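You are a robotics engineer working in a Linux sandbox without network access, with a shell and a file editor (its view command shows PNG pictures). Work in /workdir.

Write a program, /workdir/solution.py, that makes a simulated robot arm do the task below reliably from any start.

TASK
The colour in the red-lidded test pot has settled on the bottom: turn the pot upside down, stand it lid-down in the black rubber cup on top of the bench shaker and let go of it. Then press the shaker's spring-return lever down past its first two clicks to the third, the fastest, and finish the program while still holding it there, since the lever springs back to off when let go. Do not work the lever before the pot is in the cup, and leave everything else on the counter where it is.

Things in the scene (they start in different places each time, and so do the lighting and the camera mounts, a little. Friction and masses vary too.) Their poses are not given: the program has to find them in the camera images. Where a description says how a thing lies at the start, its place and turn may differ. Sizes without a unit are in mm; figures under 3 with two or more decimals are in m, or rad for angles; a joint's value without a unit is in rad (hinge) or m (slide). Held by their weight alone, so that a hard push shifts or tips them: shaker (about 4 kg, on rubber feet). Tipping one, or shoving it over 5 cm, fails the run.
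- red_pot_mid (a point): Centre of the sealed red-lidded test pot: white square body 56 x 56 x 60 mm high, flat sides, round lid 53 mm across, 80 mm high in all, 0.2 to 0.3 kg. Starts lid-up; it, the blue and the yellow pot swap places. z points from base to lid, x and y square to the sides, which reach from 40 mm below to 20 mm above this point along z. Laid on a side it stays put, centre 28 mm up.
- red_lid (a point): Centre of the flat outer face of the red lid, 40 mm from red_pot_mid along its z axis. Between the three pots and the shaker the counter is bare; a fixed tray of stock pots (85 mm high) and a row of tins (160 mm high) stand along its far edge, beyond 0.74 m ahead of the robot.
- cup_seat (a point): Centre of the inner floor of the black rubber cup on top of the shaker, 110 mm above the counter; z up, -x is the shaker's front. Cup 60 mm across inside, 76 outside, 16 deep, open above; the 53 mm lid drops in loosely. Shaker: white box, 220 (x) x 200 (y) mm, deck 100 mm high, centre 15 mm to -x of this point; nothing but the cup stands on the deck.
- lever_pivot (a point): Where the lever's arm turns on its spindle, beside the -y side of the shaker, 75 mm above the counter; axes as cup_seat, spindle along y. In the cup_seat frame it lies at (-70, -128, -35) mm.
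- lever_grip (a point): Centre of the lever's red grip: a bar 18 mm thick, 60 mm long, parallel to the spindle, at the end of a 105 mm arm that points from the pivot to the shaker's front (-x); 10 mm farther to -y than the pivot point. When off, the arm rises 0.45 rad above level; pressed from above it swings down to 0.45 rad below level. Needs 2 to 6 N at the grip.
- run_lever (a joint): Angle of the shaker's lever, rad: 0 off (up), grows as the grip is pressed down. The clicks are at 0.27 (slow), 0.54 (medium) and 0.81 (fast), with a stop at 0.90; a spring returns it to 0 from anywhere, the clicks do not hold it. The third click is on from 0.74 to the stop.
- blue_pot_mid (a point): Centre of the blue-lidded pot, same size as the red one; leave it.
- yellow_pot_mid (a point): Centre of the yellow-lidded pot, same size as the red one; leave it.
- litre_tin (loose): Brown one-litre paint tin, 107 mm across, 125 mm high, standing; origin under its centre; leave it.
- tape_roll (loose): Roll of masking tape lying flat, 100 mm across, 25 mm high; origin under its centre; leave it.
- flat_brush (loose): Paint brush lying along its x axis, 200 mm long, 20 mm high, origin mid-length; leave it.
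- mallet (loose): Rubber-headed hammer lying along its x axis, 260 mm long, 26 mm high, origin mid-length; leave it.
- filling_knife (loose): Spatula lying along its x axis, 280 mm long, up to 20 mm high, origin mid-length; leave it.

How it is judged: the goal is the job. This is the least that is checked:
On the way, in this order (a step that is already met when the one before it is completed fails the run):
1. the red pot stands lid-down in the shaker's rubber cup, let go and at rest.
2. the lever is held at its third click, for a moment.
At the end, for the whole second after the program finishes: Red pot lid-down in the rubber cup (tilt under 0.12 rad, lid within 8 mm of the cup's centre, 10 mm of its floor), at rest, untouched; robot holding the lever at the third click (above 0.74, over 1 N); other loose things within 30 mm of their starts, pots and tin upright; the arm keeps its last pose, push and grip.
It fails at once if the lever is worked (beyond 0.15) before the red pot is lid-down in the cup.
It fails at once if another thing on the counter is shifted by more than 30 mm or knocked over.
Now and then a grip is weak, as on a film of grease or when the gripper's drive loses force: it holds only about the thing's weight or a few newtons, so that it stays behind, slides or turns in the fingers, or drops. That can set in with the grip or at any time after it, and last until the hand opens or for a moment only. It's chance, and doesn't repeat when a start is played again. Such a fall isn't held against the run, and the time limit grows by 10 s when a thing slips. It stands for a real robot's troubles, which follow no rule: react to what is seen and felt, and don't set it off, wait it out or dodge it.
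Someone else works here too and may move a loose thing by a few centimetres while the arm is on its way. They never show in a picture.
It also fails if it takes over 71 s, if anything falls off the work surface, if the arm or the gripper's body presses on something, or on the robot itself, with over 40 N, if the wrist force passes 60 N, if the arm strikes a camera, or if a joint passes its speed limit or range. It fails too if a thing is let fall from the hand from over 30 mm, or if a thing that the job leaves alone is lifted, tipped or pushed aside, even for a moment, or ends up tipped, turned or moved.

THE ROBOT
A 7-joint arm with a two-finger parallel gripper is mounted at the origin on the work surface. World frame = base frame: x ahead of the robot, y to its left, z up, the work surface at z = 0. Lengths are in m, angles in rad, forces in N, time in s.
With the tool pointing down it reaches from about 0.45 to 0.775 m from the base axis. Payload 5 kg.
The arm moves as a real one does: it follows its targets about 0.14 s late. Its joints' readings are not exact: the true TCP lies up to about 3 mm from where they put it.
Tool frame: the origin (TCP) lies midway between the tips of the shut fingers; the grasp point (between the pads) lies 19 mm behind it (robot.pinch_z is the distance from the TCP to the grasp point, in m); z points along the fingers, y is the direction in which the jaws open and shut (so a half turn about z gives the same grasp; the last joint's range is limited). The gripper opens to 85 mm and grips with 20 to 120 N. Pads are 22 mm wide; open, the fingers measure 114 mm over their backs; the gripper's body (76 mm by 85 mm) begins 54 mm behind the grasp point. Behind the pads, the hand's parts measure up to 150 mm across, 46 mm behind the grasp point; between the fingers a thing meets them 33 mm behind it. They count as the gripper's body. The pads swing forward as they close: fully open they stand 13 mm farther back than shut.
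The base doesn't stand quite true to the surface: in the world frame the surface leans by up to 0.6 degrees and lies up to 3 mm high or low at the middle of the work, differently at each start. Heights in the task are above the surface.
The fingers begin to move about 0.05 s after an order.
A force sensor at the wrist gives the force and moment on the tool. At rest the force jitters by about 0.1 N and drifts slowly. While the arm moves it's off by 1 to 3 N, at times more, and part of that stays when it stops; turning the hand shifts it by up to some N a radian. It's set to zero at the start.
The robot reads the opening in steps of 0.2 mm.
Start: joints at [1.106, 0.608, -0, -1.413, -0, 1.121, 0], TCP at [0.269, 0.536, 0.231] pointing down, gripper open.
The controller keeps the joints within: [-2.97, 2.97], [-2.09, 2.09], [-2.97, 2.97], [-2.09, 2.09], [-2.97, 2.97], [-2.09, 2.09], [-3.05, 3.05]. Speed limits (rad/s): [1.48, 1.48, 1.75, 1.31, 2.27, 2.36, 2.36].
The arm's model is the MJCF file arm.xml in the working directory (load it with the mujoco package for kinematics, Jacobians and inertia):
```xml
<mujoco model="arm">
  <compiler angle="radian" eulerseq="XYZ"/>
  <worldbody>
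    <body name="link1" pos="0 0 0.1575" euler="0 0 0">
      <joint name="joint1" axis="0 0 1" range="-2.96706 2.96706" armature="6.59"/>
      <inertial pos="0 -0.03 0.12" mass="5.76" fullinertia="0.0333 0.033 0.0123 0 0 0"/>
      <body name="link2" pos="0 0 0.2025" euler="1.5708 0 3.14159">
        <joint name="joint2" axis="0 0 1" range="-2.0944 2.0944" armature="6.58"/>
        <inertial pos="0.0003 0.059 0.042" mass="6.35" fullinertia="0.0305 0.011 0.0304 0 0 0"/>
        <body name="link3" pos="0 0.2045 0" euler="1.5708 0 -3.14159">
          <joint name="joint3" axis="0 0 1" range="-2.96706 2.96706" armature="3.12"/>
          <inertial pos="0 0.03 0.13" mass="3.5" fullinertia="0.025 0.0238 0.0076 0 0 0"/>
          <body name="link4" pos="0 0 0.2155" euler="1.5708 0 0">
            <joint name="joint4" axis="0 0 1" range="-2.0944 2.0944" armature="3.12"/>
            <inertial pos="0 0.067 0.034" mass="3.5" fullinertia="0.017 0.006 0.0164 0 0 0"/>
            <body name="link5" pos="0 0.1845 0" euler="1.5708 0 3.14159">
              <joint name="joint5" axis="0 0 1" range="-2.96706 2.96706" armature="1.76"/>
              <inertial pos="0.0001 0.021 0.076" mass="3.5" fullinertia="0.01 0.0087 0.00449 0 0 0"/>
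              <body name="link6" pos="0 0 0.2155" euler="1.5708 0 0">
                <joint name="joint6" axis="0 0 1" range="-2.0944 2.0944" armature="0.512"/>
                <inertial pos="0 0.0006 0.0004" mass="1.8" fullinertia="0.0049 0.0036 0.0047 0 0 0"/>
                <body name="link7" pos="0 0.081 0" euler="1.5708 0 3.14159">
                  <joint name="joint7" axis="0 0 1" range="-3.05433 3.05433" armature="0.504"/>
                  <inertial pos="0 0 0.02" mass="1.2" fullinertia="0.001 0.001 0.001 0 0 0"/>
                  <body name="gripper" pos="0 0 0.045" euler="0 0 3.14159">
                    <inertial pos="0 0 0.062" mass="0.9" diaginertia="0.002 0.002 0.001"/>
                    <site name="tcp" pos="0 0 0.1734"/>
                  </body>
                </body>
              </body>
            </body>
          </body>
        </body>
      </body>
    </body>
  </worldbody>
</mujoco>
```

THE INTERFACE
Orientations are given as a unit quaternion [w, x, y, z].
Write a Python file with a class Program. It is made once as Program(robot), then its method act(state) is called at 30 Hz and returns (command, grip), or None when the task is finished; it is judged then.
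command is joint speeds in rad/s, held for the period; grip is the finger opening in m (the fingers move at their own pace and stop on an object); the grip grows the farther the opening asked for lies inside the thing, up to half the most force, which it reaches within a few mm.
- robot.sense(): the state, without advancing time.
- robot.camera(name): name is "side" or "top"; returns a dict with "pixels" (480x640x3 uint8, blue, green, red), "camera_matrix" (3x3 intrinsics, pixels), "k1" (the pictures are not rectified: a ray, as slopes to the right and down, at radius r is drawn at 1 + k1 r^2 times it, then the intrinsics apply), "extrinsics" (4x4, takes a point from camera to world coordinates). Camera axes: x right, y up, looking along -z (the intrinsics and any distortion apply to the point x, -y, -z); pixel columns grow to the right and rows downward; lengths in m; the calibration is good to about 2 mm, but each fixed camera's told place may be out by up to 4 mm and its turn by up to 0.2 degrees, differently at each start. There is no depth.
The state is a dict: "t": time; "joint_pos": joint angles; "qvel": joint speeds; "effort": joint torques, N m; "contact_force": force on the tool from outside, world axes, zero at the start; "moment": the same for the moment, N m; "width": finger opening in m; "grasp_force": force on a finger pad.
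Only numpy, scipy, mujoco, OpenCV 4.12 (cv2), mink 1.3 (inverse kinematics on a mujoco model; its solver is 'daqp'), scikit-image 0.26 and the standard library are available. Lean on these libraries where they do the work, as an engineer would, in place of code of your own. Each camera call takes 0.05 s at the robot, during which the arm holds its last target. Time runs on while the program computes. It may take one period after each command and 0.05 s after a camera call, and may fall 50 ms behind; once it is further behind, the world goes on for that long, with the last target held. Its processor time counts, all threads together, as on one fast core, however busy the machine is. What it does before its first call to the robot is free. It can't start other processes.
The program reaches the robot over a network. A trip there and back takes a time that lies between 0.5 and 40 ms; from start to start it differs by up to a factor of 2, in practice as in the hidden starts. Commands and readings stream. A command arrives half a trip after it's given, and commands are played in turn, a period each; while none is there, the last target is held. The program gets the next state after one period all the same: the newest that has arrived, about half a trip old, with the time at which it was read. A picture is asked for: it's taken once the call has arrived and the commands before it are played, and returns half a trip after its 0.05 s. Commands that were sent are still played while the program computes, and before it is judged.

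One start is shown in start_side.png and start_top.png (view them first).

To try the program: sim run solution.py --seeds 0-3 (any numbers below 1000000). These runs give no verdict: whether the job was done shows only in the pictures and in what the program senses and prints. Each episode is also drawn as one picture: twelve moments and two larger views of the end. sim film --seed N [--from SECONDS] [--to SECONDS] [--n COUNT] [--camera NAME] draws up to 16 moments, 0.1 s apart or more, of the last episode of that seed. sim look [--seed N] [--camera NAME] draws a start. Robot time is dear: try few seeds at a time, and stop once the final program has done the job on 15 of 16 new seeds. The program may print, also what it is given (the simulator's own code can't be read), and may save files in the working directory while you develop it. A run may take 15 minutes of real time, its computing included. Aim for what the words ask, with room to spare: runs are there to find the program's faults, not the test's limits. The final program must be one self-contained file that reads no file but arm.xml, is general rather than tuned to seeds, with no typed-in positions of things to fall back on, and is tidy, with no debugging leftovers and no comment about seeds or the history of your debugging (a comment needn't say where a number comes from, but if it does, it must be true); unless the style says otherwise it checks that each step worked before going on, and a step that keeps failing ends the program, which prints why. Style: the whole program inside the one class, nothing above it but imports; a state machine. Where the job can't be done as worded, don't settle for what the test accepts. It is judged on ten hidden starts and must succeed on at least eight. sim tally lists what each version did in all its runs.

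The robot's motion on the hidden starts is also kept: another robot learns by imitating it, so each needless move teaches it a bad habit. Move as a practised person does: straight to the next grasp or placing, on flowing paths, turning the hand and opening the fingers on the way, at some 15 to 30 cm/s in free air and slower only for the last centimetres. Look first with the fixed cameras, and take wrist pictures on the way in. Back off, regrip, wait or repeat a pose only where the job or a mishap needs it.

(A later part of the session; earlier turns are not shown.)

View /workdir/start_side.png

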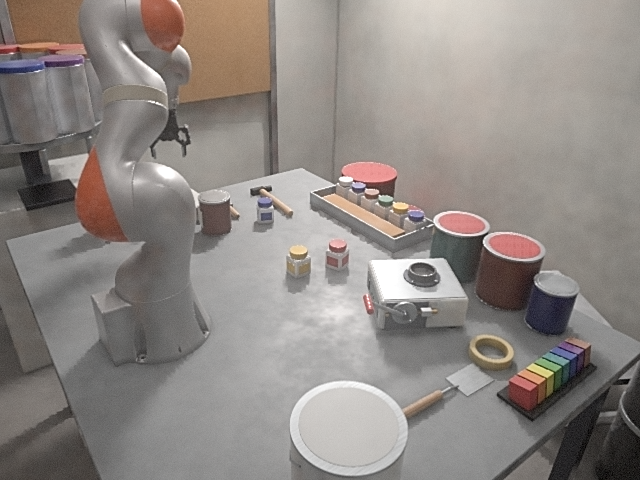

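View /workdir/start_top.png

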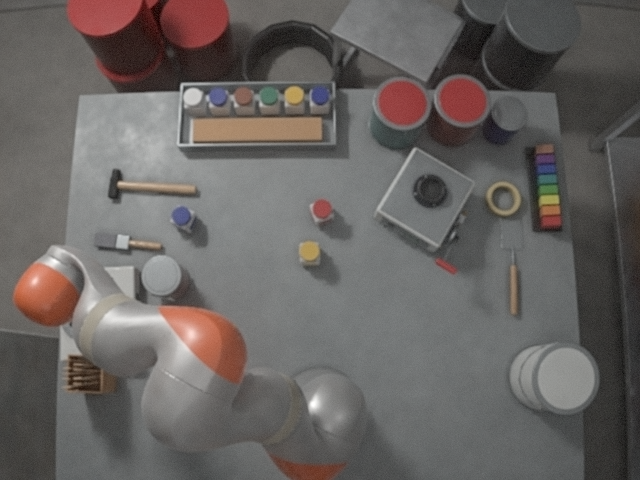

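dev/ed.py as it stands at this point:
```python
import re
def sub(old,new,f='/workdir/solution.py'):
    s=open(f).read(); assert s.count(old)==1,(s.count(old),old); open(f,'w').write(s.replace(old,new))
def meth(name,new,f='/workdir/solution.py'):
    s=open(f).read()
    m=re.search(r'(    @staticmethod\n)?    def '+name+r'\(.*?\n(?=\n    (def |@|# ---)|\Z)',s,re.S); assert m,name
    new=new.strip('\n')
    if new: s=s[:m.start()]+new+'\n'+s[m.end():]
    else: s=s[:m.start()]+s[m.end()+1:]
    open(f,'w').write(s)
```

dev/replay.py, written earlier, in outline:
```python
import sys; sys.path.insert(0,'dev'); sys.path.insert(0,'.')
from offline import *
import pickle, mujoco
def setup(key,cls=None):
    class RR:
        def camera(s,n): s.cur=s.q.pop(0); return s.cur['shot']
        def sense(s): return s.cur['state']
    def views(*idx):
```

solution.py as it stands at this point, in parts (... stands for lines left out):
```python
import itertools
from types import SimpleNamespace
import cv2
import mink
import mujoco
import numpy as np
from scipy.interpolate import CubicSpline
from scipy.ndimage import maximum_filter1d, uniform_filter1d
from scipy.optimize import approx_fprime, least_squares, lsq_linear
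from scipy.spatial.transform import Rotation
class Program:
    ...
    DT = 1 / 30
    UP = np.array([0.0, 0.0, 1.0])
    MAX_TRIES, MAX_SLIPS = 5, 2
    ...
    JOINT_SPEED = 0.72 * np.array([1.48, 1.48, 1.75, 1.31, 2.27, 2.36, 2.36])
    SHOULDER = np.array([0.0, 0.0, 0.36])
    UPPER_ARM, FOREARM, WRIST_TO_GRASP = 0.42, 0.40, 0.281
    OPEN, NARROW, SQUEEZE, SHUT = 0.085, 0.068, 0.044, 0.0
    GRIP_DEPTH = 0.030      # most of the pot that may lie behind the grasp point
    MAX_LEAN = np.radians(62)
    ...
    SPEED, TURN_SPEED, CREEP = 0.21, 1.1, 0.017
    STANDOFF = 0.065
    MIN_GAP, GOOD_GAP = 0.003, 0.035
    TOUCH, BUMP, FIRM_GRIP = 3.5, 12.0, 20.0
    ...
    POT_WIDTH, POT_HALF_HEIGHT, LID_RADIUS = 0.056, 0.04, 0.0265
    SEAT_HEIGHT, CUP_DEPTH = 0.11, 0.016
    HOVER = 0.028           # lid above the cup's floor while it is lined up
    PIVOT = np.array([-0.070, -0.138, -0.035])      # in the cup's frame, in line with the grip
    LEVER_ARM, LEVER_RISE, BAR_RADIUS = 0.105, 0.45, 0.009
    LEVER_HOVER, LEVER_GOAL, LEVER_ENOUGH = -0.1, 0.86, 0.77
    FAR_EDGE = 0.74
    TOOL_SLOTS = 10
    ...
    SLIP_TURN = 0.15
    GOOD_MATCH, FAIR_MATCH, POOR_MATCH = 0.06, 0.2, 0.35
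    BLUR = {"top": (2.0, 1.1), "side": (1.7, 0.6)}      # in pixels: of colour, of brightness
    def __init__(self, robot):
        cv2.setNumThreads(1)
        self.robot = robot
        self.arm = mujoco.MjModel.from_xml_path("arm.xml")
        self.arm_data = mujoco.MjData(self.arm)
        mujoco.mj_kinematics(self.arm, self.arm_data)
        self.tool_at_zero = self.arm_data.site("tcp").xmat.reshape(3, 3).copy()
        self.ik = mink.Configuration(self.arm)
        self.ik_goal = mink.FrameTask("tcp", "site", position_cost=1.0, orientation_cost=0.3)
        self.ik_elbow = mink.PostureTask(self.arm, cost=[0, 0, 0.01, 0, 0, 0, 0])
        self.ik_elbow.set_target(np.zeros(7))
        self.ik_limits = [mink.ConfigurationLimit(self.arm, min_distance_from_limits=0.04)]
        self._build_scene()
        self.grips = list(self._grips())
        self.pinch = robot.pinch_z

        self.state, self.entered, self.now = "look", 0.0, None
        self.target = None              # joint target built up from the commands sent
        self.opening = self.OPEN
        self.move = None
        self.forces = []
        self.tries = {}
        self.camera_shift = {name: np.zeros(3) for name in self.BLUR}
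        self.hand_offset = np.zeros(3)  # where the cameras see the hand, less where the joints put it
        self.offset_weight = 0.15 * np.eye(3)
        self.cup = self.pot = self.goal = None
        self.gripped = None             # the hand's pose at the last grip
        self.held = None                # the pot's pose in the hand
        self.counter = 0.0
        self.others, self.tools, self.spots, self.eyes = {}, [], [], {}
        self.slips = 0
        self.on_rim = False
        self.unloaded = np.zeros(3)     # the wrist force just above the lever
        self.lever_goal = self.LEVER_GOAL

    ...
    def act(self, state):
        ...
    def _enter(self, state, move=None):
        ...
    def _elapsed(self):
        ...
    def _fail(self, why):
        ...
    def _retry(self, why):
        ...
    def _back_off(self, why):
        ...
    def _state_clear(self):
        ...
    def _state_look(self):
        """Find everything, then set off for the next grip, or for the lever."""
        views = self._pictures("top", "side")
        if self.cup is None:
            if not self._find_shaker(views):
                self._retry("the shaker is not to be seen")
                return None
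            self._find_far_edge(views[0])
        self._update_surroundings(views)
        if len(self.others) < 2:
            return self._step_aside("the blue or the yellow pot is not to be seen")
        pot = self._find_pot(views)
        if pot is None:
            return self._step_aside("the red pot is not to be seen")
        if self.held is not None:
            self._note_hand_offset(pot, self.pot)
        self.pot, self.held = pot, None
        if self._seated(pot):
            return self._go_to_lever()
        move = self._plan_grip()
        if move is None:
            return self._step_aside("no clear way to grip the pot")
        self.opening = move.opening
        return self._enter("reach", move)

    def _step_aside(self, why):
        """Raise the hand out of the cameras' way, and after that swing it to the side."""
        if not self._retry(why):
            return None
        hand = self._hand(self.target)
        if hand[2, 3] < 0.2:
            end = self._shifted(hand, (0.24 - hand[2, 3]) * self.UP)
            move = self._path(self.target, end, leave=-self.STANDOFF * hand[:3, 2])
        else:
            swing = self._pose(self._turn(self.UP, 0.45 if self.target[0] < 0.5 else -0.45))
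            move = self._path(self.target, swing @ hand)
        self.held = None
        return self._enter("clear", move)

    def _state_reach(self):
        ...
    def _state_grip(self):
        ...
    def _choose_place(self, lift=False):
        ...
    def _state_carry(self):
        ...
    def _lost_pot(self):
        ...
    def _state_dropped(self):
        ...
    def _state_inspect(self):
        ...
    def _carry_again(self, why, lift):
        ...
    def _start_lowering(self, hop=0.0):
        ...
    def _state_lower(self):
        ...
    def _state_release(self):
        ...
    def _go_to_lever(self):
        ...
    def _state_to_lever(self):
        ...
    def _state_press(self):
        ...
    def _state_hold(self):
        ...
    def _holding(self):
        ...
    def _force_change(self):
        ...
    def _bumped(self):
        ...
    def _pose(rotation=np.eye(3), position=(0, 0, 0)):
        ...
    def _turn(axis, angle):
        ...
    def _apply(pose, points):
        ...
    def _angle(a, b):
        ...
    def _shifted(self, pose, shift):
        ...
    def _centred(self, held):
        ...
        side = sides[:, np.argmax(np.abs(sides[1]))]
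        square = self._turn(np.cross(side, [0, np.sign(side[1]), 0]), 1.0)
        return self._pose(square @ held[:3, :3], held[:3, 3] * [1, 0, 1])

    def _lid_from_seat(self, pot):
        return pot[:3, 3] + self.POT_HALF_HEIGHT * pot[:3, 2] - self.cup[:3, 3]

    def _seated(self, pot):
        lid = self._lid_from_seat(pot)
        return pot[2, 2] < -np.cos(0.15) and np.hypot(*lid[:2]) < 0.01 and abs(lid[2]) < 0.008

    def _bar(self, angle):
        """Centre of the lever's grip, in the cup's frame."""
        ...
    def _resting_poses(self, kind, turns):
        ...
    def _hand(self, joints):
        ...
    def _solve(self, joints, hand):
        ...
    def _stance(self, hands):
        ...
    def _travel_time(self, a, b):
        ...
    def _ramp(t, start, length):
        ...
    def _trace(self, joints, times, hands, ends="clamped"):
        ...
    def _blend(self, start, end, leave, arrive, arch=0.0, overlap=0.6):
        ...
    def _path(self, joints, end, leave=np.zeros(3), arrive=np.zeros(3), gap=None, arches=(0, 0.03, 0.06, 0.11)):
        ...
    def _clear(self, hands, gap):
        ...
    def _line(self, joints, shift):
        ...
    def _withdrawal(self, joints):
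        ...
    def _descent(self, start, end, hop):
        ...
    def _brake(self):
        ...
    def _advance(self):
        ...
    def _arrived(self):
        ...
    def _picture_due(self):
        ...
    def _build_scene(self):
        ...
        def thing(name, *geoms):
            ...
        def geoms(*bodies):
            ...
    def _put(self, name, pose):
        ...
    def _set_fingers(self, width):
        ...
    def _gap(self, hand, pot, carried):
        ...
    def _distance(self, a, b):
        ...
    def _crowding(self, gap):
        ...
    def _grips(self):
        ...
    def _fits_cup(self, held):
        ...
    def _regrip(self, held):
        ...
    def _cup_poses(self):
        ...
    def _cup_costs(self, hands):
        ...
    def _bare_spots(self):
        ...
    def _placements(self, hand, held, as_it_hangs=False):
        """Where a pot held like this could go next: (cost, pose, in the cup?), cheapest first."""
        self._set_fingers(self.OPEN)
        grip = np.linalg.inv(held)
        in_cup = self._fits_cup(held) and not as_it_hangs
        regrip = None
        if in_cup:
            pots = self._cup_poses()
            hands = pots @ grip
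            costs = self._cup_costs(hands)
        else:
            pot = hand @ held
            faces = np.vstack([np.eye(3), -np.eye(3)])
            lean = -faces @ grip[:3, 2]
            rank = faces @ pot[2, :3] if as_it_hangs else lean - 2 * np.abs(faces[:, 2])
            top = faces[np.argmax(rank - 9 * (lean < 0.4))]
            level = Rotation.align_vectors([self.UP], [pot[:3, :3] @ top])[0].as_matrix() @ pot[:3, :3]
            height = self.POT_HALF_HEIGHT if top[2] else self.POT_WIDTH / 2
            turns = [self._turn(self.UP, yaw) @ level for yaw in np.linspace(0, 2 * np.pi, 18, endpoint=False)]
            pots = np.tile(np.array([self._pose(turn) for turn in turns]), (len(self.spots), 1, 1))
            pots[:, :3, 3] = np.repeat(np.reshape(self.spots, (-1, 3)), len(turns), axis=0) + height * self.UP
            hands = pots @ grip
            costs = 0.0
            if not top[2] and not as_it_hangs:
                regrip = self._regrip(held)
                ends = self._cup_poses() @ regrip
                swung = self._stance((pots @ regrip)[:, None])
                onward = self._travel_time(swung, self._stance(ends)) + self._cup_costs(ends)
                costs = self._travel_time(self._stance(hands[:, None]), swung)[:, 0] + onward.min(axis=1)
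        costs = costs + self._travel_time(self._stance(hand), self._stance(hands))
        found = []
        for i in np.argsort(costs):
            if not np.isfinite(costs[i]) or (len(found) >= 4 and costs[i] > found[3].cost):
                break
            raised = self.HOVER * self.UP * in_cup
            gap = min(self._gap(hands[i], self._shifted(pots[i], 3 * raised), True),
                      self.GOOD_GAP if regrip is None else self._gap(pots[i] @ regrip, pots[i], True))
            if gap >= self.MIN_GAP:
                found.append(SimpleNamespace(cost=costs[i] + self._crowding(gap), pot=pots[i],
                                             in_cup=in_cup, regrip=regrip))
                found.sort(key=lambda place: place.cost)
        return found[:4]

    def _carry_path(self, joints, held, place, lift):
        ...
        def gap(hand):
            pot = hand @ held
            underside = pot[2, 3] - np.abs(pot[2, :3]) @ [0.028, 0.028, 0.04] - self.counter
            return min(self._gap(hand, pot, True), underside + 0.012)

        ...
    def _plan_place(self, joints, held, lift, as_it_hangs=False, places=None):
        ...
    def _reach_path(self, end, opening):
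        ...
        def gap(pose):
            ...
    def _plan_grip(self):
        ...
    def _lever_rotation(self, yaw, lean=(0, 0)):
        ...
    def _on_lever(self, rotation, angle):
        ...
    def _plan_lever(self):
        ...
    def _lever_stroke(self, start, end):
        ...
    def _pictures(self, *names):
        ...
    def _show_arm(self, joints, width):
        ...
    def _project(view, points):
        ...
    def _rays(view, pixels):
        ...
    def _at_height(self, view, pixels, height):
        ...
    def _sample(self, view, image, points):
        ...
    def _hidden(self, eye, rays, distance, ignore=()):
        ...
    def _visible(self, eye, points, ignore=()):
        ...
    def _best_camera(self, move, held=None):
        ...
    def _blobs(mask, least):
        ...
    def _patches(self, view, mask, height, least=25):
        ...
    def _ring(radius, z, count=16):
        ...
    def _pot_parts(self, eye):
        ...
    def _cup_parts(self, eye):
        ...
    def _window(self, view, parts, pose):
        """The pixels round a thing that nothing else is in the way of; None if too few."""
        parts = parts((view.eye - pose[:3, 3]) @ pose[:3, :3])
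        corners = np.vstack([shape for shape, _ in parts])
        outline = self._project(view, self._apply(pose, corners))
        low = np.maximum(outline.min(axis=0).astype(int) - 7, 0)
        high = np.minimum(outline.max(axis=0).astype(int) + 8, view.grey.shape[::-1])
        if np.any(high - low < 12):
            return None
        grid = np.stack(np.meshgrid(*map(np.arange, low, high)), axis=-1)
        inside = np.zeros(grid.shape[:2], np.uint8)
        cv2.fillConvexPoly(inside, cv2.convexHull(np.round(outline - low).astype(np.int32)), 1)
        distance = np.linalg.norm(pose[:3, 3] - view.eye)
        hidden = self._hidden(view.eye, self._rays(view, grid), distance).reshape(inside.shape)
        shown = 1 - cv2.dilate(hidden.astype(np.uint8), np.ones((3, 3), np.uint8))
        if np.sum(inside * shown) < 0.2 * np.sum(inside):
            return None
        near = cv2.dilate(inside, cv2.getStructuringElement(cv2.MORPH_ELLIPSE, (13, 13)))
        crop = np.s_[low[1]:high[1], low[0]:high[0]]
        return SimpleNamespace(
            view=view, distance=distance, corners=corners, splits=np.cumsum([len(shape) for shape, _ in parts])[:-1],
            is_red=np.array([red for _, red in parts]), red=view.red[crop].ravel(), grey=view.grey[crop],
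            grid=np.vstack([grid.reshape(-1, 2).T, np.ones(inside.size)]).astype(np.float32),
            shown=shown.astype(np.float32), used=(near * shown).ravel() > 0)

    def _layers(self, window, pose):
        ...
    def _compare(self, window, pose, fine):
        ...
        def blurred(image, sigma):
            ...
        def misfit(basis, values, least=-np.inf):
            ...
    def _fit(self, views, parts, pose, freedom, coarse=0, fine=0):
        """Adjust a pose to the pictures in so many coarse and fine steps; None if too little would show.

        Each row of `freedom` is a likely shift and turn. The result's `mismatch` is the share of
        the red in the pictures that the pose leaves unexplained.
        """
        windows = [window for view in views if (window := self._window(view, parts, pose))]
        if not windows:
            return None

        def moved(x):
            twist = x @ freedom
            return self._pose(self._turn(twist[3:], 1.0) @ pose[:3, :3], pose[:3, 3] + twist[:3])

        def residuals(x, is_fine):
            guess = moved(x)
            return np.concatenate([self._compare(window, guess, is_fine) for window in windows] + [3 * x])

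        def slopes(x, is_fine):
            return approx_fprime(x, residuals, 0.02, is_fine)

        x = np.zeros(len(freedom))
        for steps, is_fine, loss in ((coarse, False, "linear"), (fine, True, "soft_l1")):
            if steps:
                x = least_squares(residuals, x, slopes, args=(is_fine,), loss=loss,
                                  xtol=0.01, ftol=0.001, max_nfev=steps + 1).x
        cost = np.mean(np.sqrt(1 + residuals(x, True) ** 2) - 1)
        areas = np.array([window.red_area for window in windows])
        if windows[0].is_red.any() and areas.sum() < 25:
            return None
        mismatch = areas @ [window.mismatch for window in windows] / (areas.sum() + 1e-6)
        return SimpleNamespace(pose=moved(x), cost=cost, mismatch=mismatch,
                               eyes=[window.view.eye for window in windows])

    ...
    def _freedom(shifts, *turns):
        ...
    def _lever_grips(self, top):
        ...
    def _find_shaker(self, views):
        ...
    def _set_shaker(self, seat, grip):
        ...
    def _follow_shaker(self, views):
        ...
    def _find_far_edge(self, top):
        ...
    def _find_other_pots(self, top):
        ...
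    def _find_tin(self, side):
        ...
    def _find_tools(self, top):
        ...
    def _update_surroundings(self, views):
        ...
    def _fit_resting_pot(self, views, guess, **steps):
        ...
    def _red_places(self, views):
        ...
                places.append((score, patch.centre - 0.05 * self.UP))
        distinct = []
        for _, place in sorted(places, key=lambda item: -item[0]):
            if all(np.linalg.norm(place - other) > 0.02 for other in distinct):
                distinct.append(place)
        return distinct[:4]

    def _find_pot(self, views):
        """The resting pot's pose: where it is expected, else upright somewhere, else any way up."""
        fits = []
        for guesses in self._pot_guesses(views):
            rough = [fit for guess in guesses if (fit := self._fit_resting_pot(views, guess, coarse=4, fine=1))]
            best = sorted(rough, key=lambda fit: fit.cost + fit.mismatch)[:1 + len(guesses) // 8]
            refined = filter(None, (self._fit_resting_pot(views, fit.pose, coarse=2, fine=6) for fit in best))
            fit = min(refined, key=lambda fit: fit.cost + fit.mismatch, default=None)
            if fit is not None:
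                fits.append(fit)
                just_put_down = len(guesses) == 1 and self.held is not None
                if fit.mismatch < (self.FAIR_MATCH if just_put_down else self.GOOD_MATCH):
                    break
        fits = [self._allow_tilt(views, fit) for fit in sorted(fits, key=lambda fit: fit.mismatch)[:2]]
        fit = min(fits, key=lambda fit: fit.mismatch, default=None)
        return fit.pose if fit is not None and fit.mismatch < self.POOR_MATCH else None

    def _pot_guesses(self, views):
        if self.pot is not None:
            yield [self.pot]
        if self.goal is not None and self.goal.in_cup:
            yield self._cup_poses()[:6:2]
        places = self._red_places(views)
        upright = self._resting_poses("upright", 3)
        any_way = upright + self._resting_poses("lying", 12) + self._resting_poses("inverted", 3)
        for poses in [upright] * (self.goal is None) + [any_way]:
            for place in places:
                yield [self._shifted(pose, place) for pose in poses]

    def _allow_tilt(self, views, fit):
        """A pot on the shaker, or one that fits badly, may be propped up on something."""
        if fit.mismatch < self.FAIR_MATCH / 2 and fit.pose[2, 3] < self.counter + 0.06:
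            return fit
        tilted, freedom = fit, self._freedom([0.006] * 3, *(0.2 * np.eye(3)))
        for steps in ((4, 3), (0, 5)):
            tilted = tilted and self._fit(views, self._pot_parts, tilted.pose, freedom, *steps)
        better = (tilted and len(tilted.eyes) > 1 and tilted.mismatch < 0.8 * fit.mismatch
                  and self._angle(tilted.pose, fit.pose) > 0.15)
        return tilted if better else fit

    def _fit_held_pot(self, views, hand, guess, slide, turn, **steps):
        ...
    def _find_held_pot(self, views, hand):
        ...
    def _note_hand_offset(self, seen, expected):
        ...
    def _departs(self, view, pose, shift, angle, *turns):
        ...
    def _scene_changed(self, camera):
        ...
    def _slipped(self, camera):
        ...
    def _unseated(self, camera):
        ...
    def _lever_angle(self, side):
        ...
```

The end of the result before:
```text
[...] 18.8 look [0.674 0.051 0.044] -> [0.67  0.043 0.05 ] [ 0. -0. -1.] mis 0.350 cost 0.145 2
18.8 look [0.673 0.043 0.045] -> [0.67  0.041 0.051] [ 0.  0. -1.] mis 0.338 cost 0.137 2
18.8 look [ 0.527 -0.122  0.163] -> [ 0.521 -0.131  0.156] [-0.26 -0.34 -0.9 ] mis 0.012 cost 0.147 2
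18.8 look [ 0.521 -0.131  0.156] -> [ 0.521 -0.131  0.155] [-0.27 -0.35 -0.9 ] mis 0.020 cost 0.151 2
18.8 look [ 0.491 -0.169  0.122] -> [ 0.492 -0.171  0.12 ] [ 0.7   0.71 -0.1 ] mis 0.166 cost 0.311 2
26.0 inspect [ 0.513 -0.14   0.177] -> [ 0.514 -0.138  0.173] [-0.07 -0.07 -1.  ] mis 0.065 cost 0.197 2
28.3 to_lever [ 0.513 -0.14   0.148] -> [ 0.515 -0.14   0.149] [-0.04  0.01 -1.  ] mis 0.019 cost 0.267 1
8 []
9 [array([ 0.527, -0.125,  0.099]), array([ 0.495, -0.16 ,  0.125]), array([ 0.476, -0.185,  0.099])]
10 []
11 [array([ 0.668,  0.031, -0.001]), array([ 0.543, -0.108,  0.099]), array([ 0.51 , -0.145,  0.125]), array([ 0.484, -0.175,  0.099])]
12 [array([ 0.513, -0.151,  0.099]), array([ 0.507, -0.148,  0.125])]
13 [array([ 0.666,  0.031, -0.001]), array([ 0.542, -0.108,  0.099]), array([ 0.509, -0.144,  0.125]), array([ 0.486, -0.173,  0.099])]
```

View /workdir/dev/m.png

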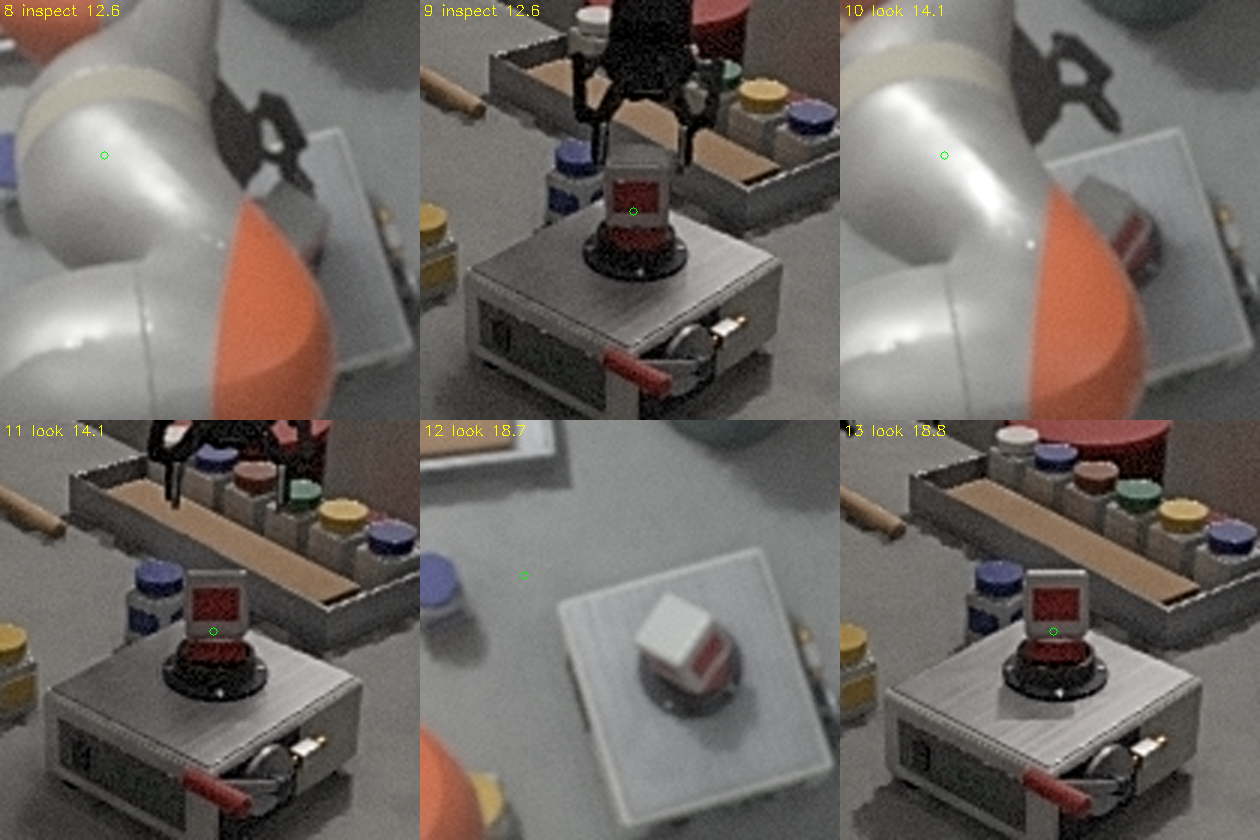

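```bash
cd /workdir/dev && cat > e10.py <<'E'
from ed import *
sub('''        if np.sum(inside * shown) < 0.2 * np.sum(inside):
''','''        in_view = np.sum(inside * shown) / np.sum(inside)
        if in_view < 0.2:
''')
sub('''            shown=shown.astype(np.float32), used=''','''            in_view=in_view, shown=shown.astype(np.float32), used=''')
sub('''mismatch=mismatch,
                               eyes=[window.view.eye for window in windows])''','''mismatch=mismatch,
                               eyes=[window.view.eye for window in windows],
                               in_view=sum(window.in_view for window in windows))''')
sub('''            if fit is not None:
                fits.append(fit)
                just_put_down = len(guesses) == 1 and self.held is not None
                if fit.mismatch < (self.FAIR_MATCH if just_put_down else self.GOOD_MATCH):
                    break
''','''            expected = len(guesses) == 1
            if fit is None or (not expected and fit.in_view < 0.6):
                continue
            if np.linalg.norm(self._lid_from_seat(fit.pose)) < 0.04:
                fit = self._allow_tilt(views, fit)
            fits.append(fit)
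            if fit.mismatch < (self.FAIR_MATCH if expected and self.held is not None else self.GOOD_MATCH):
                break
''')
E
python e10.py; cd ..; cat > dev/relook.py <<'E'
import sys; sys.path.insert(0,'dev')
from replay import *
from types import SimpleNamespace as N
import time
for key in sys.argv[1:]:
    L,p,views=setup(key); P=L['pics']; T=L['ticks']
    for i,x in enumerate(P):
        if i and x['phase']=='look' and x['name']=='top':
            V=views(i,i+1); p.pot=x['pot']; p.held=x['held']
            before=[t for t in T if t['t']<x['state']['t']]
            n=sum(a['phase']=='release' and b['phase']!='release' for a,b in zip(before,before[1:]))
            carried=any(t['phase']=='carry' for t in before)
            p.goal=N(in_cup=n>0 and x['held'] is None) if carried else None
            p._update_surroundings(V); t=time.time(); q=p._find_pot(V); t=time.time()-t
            nxt=next((y['pot'] for y in P[i+2:]),None)
            print(key,'%.1f'%x['state']['t'],None if q is None else (q[:3,3].round(3),q[:3,2].round(2)),'was',nxt[:3,3].round(3) if nxt is not None else None,'%.1fs'%t)
E
OMP_NUM_THREADS=1 python dev/relook.py 41b3a1 355bad aecc0c 78cced 2b0bc3 f9b251 5f8883 a5e2c3 2a699e e11c59;  OMP_NUM_THREADS=1 python dev/offline.py | grep -c NO
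```

```text
41b3a1 7.5 (array([0.623, 0.314, 0.022]), array([-0.5 ,  0.87, -0.  ])) was [0.623 0.314 0.022] 0.1s
41b3a1 14.1 (array([ 0.517, -0.132,  0.169]), array([ 0.,  0., -1.])) was [ 0.636 -0.002  0.039] 3.7s
41b3a1 18.7 (array([ 0.521, -0.131,  0.155]), array([-0.27, -0.35, -0.9 ])) was [ 0.521 -0.131  0.155] 0.4s
355bad 7.7 (array([0.52 , 0.042, 0.026]), array([-0.7 ,  0.71,  0.  ])) was [0.52  0.042 0.026] 3.5s
aecc0c 2.6 (array([0.471, 0.295, 0.041]), array([0., 0., 1.])) was [0.462 0.28  0.05 ] 0.5s
aecc0c 7.8 (array([0.582, 0.245, 0.032]), array([-0.24,  0.97, -0.  ])) was [0.582 0.245 0.032] 0.1s
aecc0c 13.3 (array([ 0.562, -0.247,  0.163]), array([ 0.03,  0.35, -0.93])) was [ 0.608 -0.204  0.131] 4.2s
aecc0c 20.3 (array([ 0.569, -0.242,  0.159]), array([-0.  ,  0.33, -0.94])) was [ 0.569 -0.242  0.159] 0.6s
78cced 6.8 (array([0.622, 0.21 , 0.027]), array([ 0.35, -0.94,  0.  ])) was [0.622 0.21  0.027] 0.1s
78cced 11.7 (array([0.592, 0.103, 0.028]), array([-0.34,  0.94,  0.  ])) was [0.596 0.104 0.025] 2.2s
78cced 15.3 (array([0.524, 0.082, 0.026]), array([-0.37, -0.93,  0.  ])) was [0.524 0.082 0.026] 2.1s
2b0bc3 7.2 (array([0.619, 0.155, 0.03 ]), array([-0.24,  0.97,  0.  ])) was [0.619 0.155 0.03 ] 0.1s
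2b0bc3 15.7 (array([ 0.609, -0.041,  0.024]), array([-0.13, -0.34, -0.93])) was [ 0.576 -0.05   0.029] 0.2s
2b0bc3 22.9 (array([0.581, 0.154, 0.03 ]), array([-0.49,  0.87, -0.  ])) was [0.58  0.154 0.03 ] 0.1s
f9b251 2.7 (array([0.52 , 0.178, 0.04 ]), array([0., 0., 1.])) was [0.52  0.178 0.04 ] 0.1s
f9b251 6.1 (array([0.511, 0.105, 0.027]), array([-0.05, -1.  ,  0.  ])) was [0.519 0.117 0.02 ] 0.7s
5f8883 3.1 (array([0.464, 0.032, 0.038]), array([0., 0., 1.])) was [0.47  0.042 0.031] 0.1s
5f8883 11.6 (array([0.441, 0.168, 0.038]), array([-0.24,  0.97, -0.  ])) was [0.45  0.185 0.027] 0.0s
5f8883 13.6 (array([0.449, 0.184, 0.028]), array([-0.23,  0.97,  0.  ])) was [0.45  0.185 0.027] 0.7s
a5e2c3 3.6 (array([ 0.592, -0.011,  0.038]), array([0., 0., 1.])) was [ 0.592 -0.011  0.038] 0.1s
a5e2c3 7.1 (array([ 0.592, -0.014,  0.038]), array([0., 0., 1.])) was [ 0.593 -0.013  0.037] 0.1s
a5e2c3 12.2 (array([0.62 , 0.12 , 0.026]), array([-0.13,  0.99,  0.  ])) was [0.62  0.12  0.026] 0.1s
2a699e 2.2 (array([0.447, 0.431, 0.038]), array([0., 0., 1.])) was [0.45  0.437 0.035] 0.0s
2a699e 7.6 (array([0.536, 0.425, 0.027]), array([-0.57,  0.82, -0.  ])) was [0.536 0.425 0.027] 0.1s
e11c59 3.4 (array([0.641, 0.045, 0.037]), array([0., 0., 1.])) was [0.64  0.045 0.037] 0.1s
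e11c59 8.7 (array([0.622, 0.133, 0.026]), array([ 0.45, -0.89, -0.  ])) was [0.622 0.133 0.026] 0.1s
0
```

```bash
cd /workdir && OMP_NUM_THREADS=1 python - <<'E'
import sys; sys.path.insert(0,'dev')
from replay import *
L,p,views=setup('2b0bc3')
T=L['ticks'];print([(round(b['t'],1),b['phase']) for a,b in zip(T,T[1:]) if a['phase']!=b['phase']])
T=[]
for i,x in enumerate(L['pics']):
    if 15<x['state']['t']<16.5:
        print(x['pot'].round(2),x['held'])
        v=views(i)[0]
        c=np.round(p._project(v,np.array([.59,-.045,.03]))).astype(int)-60
        im=cv2.resize(x['shot']['pixels'][c[1]:c[1]+120,c[0]:c[0]+120],None,fx=4,fy=4,interpolation=cv2.INTER_CUBIC); T.append(im)
cv2.imwrite('dev/m.png',np.hstack(T))
for t,s,v,pose,f in L['fits']:
    if s=='look' and f and (15<t<16.5 and f['mismatch']<.2): print(round(t,1),s,pose[:3,3].round(3),'->',f['pose'][:3,3].round(3),f['pose'][:3,2].round(2),'mis %.3f cost %.3f'%(f['mismatch'],f['cost']),f['cameras'])
E
```

View /workdir/dev/m.png

```text
[(0.5, 'reach'), (3.5, 'grip'), (3.8, 'carry'), (6.1, 'lower'), (6.9, 'release'), (7.1, 'look'), (7.4, 'reach'), (9.1, 'grip'), (9.4, 'carry'), (12.0, 'inspect'), (12.7, 'carry'), (15.2, 'lower'), (15.5, 'release'), (15.7, 'look'), (18.3, 'reach'), (19.8, 'grip'), (20.1, 'carry'), (21.8, 'lower'), (22.6, 'release'), (22.8, 'look'), (23.1, 'reach'), (24.9, 'grip'), (25.2, 'carry'), (27.8, 'inspect'), (28.0, 'lower'), (28.9, 'inspect'), (29.2, 'lower'), (31.0, 'release'), (31.2, 'to_lever'), (33.4, 'press'), (35.4, 'hold')]
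[[ 0.98 -0.17 -0.    0.62]
 [-0.17 -0.98 -0.   -0.05]
 [-0.    0.   -1.    0.05]
 [ 0.    0.    0.    1.  ]] [[-0.     0.707 -0.707 -0.008]
 [-1.    -0.     0.     0.   ]
 [-0.     0.707  0.707  0.018]
 [ 0.     0.     0.     1.   ]]
[[ 0.98 -0.17 -0.    0.62]
 [-0.17 -0.98 -0.   -0.05]
 [-0.    0.   -1.    0.05]
 [ 0.    0.    0.    1.  ]] [[-0.     0.707 -0.707 -0.008]
 [-1.    -0.     0.     0.   ]
 [-0.     0.707  0.707  0.018]
 [ 0.     0.     0.     1.   ]]
15.8 look [ 0.582 -0.06   0.026] -> [ 0.578 -0.051  0.026] [-0.16  0.99  0.  ] mis 0.079 cost 0.158 1
15.8 look [ 0.582 -0.06   0.026] -> [ 0.577 -0.051  0.026] [-0.28  0.96  0.  ] mis 0.127 cost 0.193 1
15.8 look [ 0.582 -0.06   0.026] -> [ 0.576 -0.05   0.024] [-0.41  0.91  0.  ] mis 0.169 cost 0.276 1
15.8 look [ 0.582 -0.06   0.026] -> [ 0.575 -0.05   0.026] [-0.48  0.88  0.  ] mis 0.171 cost 0.296 1
15.8 look [ 0.582 -0.06   0.026] -> [ 0.575 -0.051  0.025] [-0.62  0.79  0.  ] mis 0.170 cost 0.342 1
15.8 look [ 0.577 -0.051  0.026] -> [ 0.576 -0.05   0.029] [-0.2   0.98  0.  ] mis 0.175 cost 0.407 2
15.8 look [ 0.577 -0.049  0.028] -> [ 0.576 -0.05   0.029] [-0.2   0.98  0.  ] mis 0.177 cost 0.416 2
15.8 look [ 0.579 -0.046  0.025] -> [ 0.576 -0.05   0.029] [-0.2   0.98  0.  ] mis 0.182 cost 0.432 2
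```

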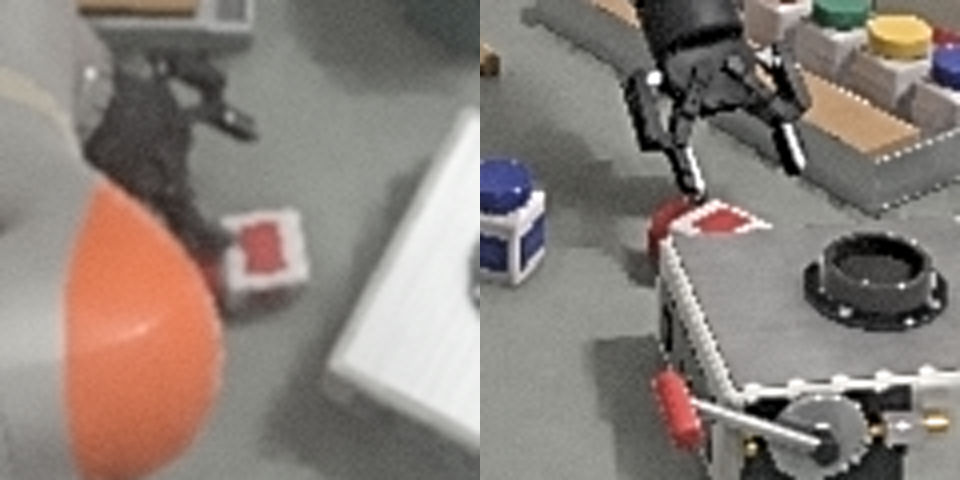

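```bash
cd /workdir/dev && cat > e11.py <<'E'
from ed import *
meth('_find_pot','''
    def _find_pot(self, views):
        """The resting pot's pose: where it is expected, else upright somewhere, else any way up.

        A doubtful match is taken only once the hand has got out of the way.
        """
        fits = []
        for guesses in self._pot_guesses(views):
            rough = [fit for guess in guesses if (fit := self._fit_resting_pot(views, guess, coarse=4, fine=1))]
            best = sorted(rough, key=lambda fit: fit.cost + fit.mismatch)[:1 + len(guesses) // 8]
            refined = filter(None, (self._fit_resting_pot(views, fit.pose, coarse=2, fine=6) for fit in best))
            fit = min(refined, key=lambda fit: fit.cost + fit.mismatch, default=None)
            if fit is None:
                continue
            as_expected = (len(guesses) == 1 and self._angle(fit.pose, self.pot) < 0.2
                           and np.linalg.norm((fit.pose - self.pot)[:3, 3]) < 0.018)
            if as_expected or fit.in_view > 0.6:
                if np.linalg.norm(self._lid_from_seat(fit.pose)) < 0.04:
                    fit = self._allow_tilt(views, fit)
                fits.append(fit)
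                if fit.mismatch < (self.FAIR_MATCH if as_expected and self.held is not None else self.GOOD_MATCH):
                    break
        fits = [self._allow_tilt(views, fit) for fit in sorted(fits, key=lambda fit: fit.mismatch)[:2]]
        fit = min(fits, key=lambda fit: fit.mismatch, default=None)
        limit = self.POOR_MATCH if self.stood_aside else self.FAIR_MATCH
        return fit.pose if fit is not None and fit.mismatch < limit else None
''')
sub('''        self.on_rim = False
        self.unloaded''','''        self.on_rim = self.stood_aside = False
        self.unloaded''')
sub('''        self.held = None
        return self._enter("clear", move)''','''        self.held, self.stood_aside = None, True
        return self._enter("clear", move)''')
sub('''        self.pot, self.held = pot, None
        if self._seated''','''        self.pot, self.held, self.stood_aside = pot, None, False
        if self._seated''')
sub('''        better = (tilted and len(tilted.eyes) > 1 and tilted.mismatch < 0.8 * fit.mismatch
                  and self._angle(tilted.pose, fit.pose) > 0.15)
''','''        better = (tilted and len(tilted.eyes) > 1 and tilted.mismatch < 0.8 * fit.mismatch
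                  and self._angle(tilted.pose, fit.pose) > 0.15 and self._underside(tilted.pose) > -0.015)
''')
sub('''    def _seated(self''','''    def _underside(self, pot):
        """Height above the counter of the lowest corner of a box round the pot."""
        reach = np.abs(pot[2, :3]) @ [self.POT_WIDTH / 2, self.POT_WIDTH / 2, self.POT_HALF_HEIGHT]
        return pot[2, 3] - reach - self.counter

    def _seated(self''')
sub('''            pot = hand @ held
            underside = pot[2, 3] - np.abs(pot[2, :3]) @ [0.028, 0.028, 0.04] - self.counter
            return min(self._gap(hand, pot, True), underside + 0.012)
''','''            return min(self._gap(hand, hand @ held, True), self._underside(hand @ held) + 0.012)
''')
E
python e11.py; cd ..; OMP_NUM_THREADS=1 python dev/relook.py $(ls -t data/run_* | head -26 | sed 's/.*run_//;s/.pkl//') 2>&1;  OMP_NUM_THREADS=1 python dev/offline.py | grep -c NO
```

```text
355bad 7.7 (array([0.52 , 0.042, 0.026]), array([-0.7 ,  0.71,  0.  ])) was [0.52  0.042 0.026] 3.7s
41b3a1 7.5 (array([0.623, 0.314, 0.022]), array([-0.5 ,  0.87, -0.  ])) was [0.623 0.314 0.022] 0.1s
41b3a1 14.1 None was [ 0.636 -0.002  0.039] 3.8s
41b3a1 18.7 (array([ 0.521, -0.131,  0.155]), array([-0.27, -0.35, -0.9 ])) was [ 0.521 -0.131  0.155] 0.5s
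a5e2c3 3.6 (array([ 0.592, -0.011,  0.038]), array([0., 0., 1.])) was [ 0.592 -0.011  0.038] 0.1s
a5e2c3 7.1 (array([ 0.592, -0.014,  0.038]), array([0., 0., 1.])) was [ 0.593 -0.013  0.037] 0.1s
a5e2c3 12.2 (array([0.62 , 0.12 , 0.026]), array([-0.13,  0.99,  0.  ])) was [0.62  0.12  0.026] 0.1s
066899 7.5 (array([0.542, 0.004, 0.031]), array([-0.28,  0.96,  0.  ])) was [0.542 0.004 0.031] 0.1s
aecc0c 2.6 (array([0.471, 0.295, 0.041]), array([0., 0., 1.])) was [0.462 0.28  0.05 ] 0.5s
aecc0c 7.8 (array([0.582, 0.245, 0.032]), array([-0.24,  0.97, -0.  ])) was [0.582 0.245 0.032] 0.1s
aecc0c 13.3 (array([ 0.562, -0.247,  0.163]), array([ 0.03,  0.35, -0.93])) was [ 0.608 -0.204  0.131] 4.5s
aecc0c 20.3 (array([ 0.569, -0.242,  0.159]), array([-0.  ,  0.33, -0.94])) was [ 0.569 -0.242  0.159] 0.6s
a98b00 6.3 (array([0.576, 0.256, 0.03 ]), array([-0.38,  0.92, -0.  ])) was [0.576 0.256 0.03 ] 0.1s
78cced 6.8 (array([0.622, 0.21 , 0.027]), array([ 0.35, -0.94,  0.  ])) was [0.622 0.21  0.027] 0.1s
78cced 11.7 None was [0.596 0.104 0.025] 2.4s
78cced 15.3 (array([0.524, 0.082, 0.026]), array([-0.37, -0.93,  0.  ])) was [0.524 0.082 0.026] 2.3s
2a699e 2.2 (array([0.447, 0.431, 0.038]), array([0., 0., 1.])) was [0.45  0.437 0.035] 0.0s
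2a699e 7.6 (array([0.536, 0.425, 0.027]), array([-0.57,  0.82, -0.  ])) was [0.536 0.425 0.027] 0.1s
2b0bc3 7.2 (array([0.619, 0.155, 0.03 ]), array([-0.24,  0.97,  0.  ])) was [0.619 0.155 0.03 ] 0.1s
2b0bc3 15.7 (array([ 0.609, -0.041,  0.038]), array([ 0., -0., -1.])) was [ 0.576 -0.05   0.029] 2.8s
2b0bc3 22.9 (array([0.581, 0.154, 0.03 ]), array([-0.49,  0.87, -0.  ])) was [0.58  0.154 0.03 ] 0.1s
f9b251 2.7 (array([0.52 , 0.178, 0.04 ]), array([0., 0., 1.])) was [0.52  0.178 0.04 ] 0.1s
f9b251 6.1 (array([0.511, 0.105, 0.027]), array([-0.05, -1.  ,  0.  ])) was [0.519 0.117 0.02 ] 0.7s
cfc184 8.8 (array([0.42 , 0.154, 0.028]), array([ 0.14, -0.99,  0.  ])) was [0.42  0.154 0.028] 0.1s
693405 7.0 (array([0.5  , 0.169, 0.029]), array([ 0.1, -1. ,  0. ])) was [0.5   0.169 0.029] 0.1s
5f8883 3.1 (array([0.464, 0.032, 0.038]), array([0., 0., 1.])) was [0.47  0.042 0.031] 0.1s
5f8883 11.6 (array([0.441, 0.168, 0.038]), array([-0.24,  0.97, -0.  ])) was [0.45  0.185 0.027] 0.1s
5f8883 13.6 (array([0.449, 0.184, 0.028]), array([-0.23,  0.97,  0.  ])) was [0.45  0.185 0.027] 0.8s
e11c59 3.4 (array([0.641, 0.045, 0.037]), array([0., 0., 1.])) was [0.64  0.045 0.037] 0.1s
e11c59 8.7 (array([0.622, 0.133, 0.026]), array([ 0.45, -0.89, -0.  ])) was [0.622 0.133 0.026] 0.1s
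d60dbc 7.2 (array([0.62 , 0.152, 0.032]), array([ 0.29, -0.96,  0.  ])) was [0.62  0.152 0.032] 0.1s
5e2d3b 6.9 (array([0.537, 0.273, 0.031]), array([-0.57,  0.82, -0.  ])) was [0.537 0.273 0.031] 0.1s
239697 2.3 (array([0.487, 0.387, 0.036]), array([0., 0., 1.])) was [0.487 0.387 0.036] 0.1s
239697 7.2 (array([0.542, 0.258, 0.024]), array([-0.43,  0.9 ,  0.  ])) was [0.542 0.257 0.023] 0.1s
239697 30.0 (array([ 0.491, -0.377,  0.026]), array([-0.35,  0.94,  0.  ])) was [ 0.492 -0.376  0.025] 1.3s
239697 32.9 (array([ 0.491, -0.377,  0.026]), array([-0.36,  0.93,  0.  ])) was [ 0.492 -0.376  0.025] 0.1s
239697 34.6 (array([ 0.491, -0.377,  0.026]), array([-0.36,  0.93,  0.  ])) was [ 0.492 -0.376  0.024] 0.1s
239697 36.3 (array([ 0.491, -0.377,  0.026]), array([-0.35,  0.93,  0.  ])) was [ 0.492 -0.376  0.024] 0.1s
239697 38.0 (array([ 0.491, -0.377,  0.026]), array([-0.36,  0.93,  0.  ])) was [ 0.492 -0.376  0.025] 0.1s
239697 39.7 (array([ 0.491, -0.377,  0.026]), array([-0.35,  0.94,  0.  ])) was None 0.1s
1c1250 8.2 (array([0.625, 0.293, 0.029]), array([-0.38,  0.93, -0.  ])) was [0.625 0.292 0.028] 0.1s
922385 8.3 (array([0.496, 0.218, 0.029]), array([-0.45,  0.89,  0.  ])) was [0.496 0.217 0.028] 0.1s
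82d1d8 7.8 (array([0.62 , 0.143, 0.031]), array([-0.22,  0.98, -0.  ])) was [0.619 0.143 0.031] 0.1s
e57ab2 4.1 (array([0.675, 0.024, 0.042]), array([0., 0., 1.])) was [0.674 0.024 0.042] 0.1s
e57ab2 10.2 (array([0.626, 0.014, 0.03 ]), array([ 0.1,  1. , -0. ])) was [0.626 0.013 0.03 ] 0.1s
9e22cd 8.3 (array([0.578, 0.232, 0.024]), array([-0.62,  0.78,  0.  ])) was [0.578 0.232 0.023] 0.1s
d662c2 7.6 (array([0.626, 0.1  , 0.028]), array([ 0.26,  0.96, -0.  ])) was [0.625 0.1   0.028] 0.1s
d662c2 15.9 (array([ 0.539, -0.226,  0.15 ]), array([-0., -0., -1.])) was [ 0.541 -0.226  0.149] 0.3s
0
```

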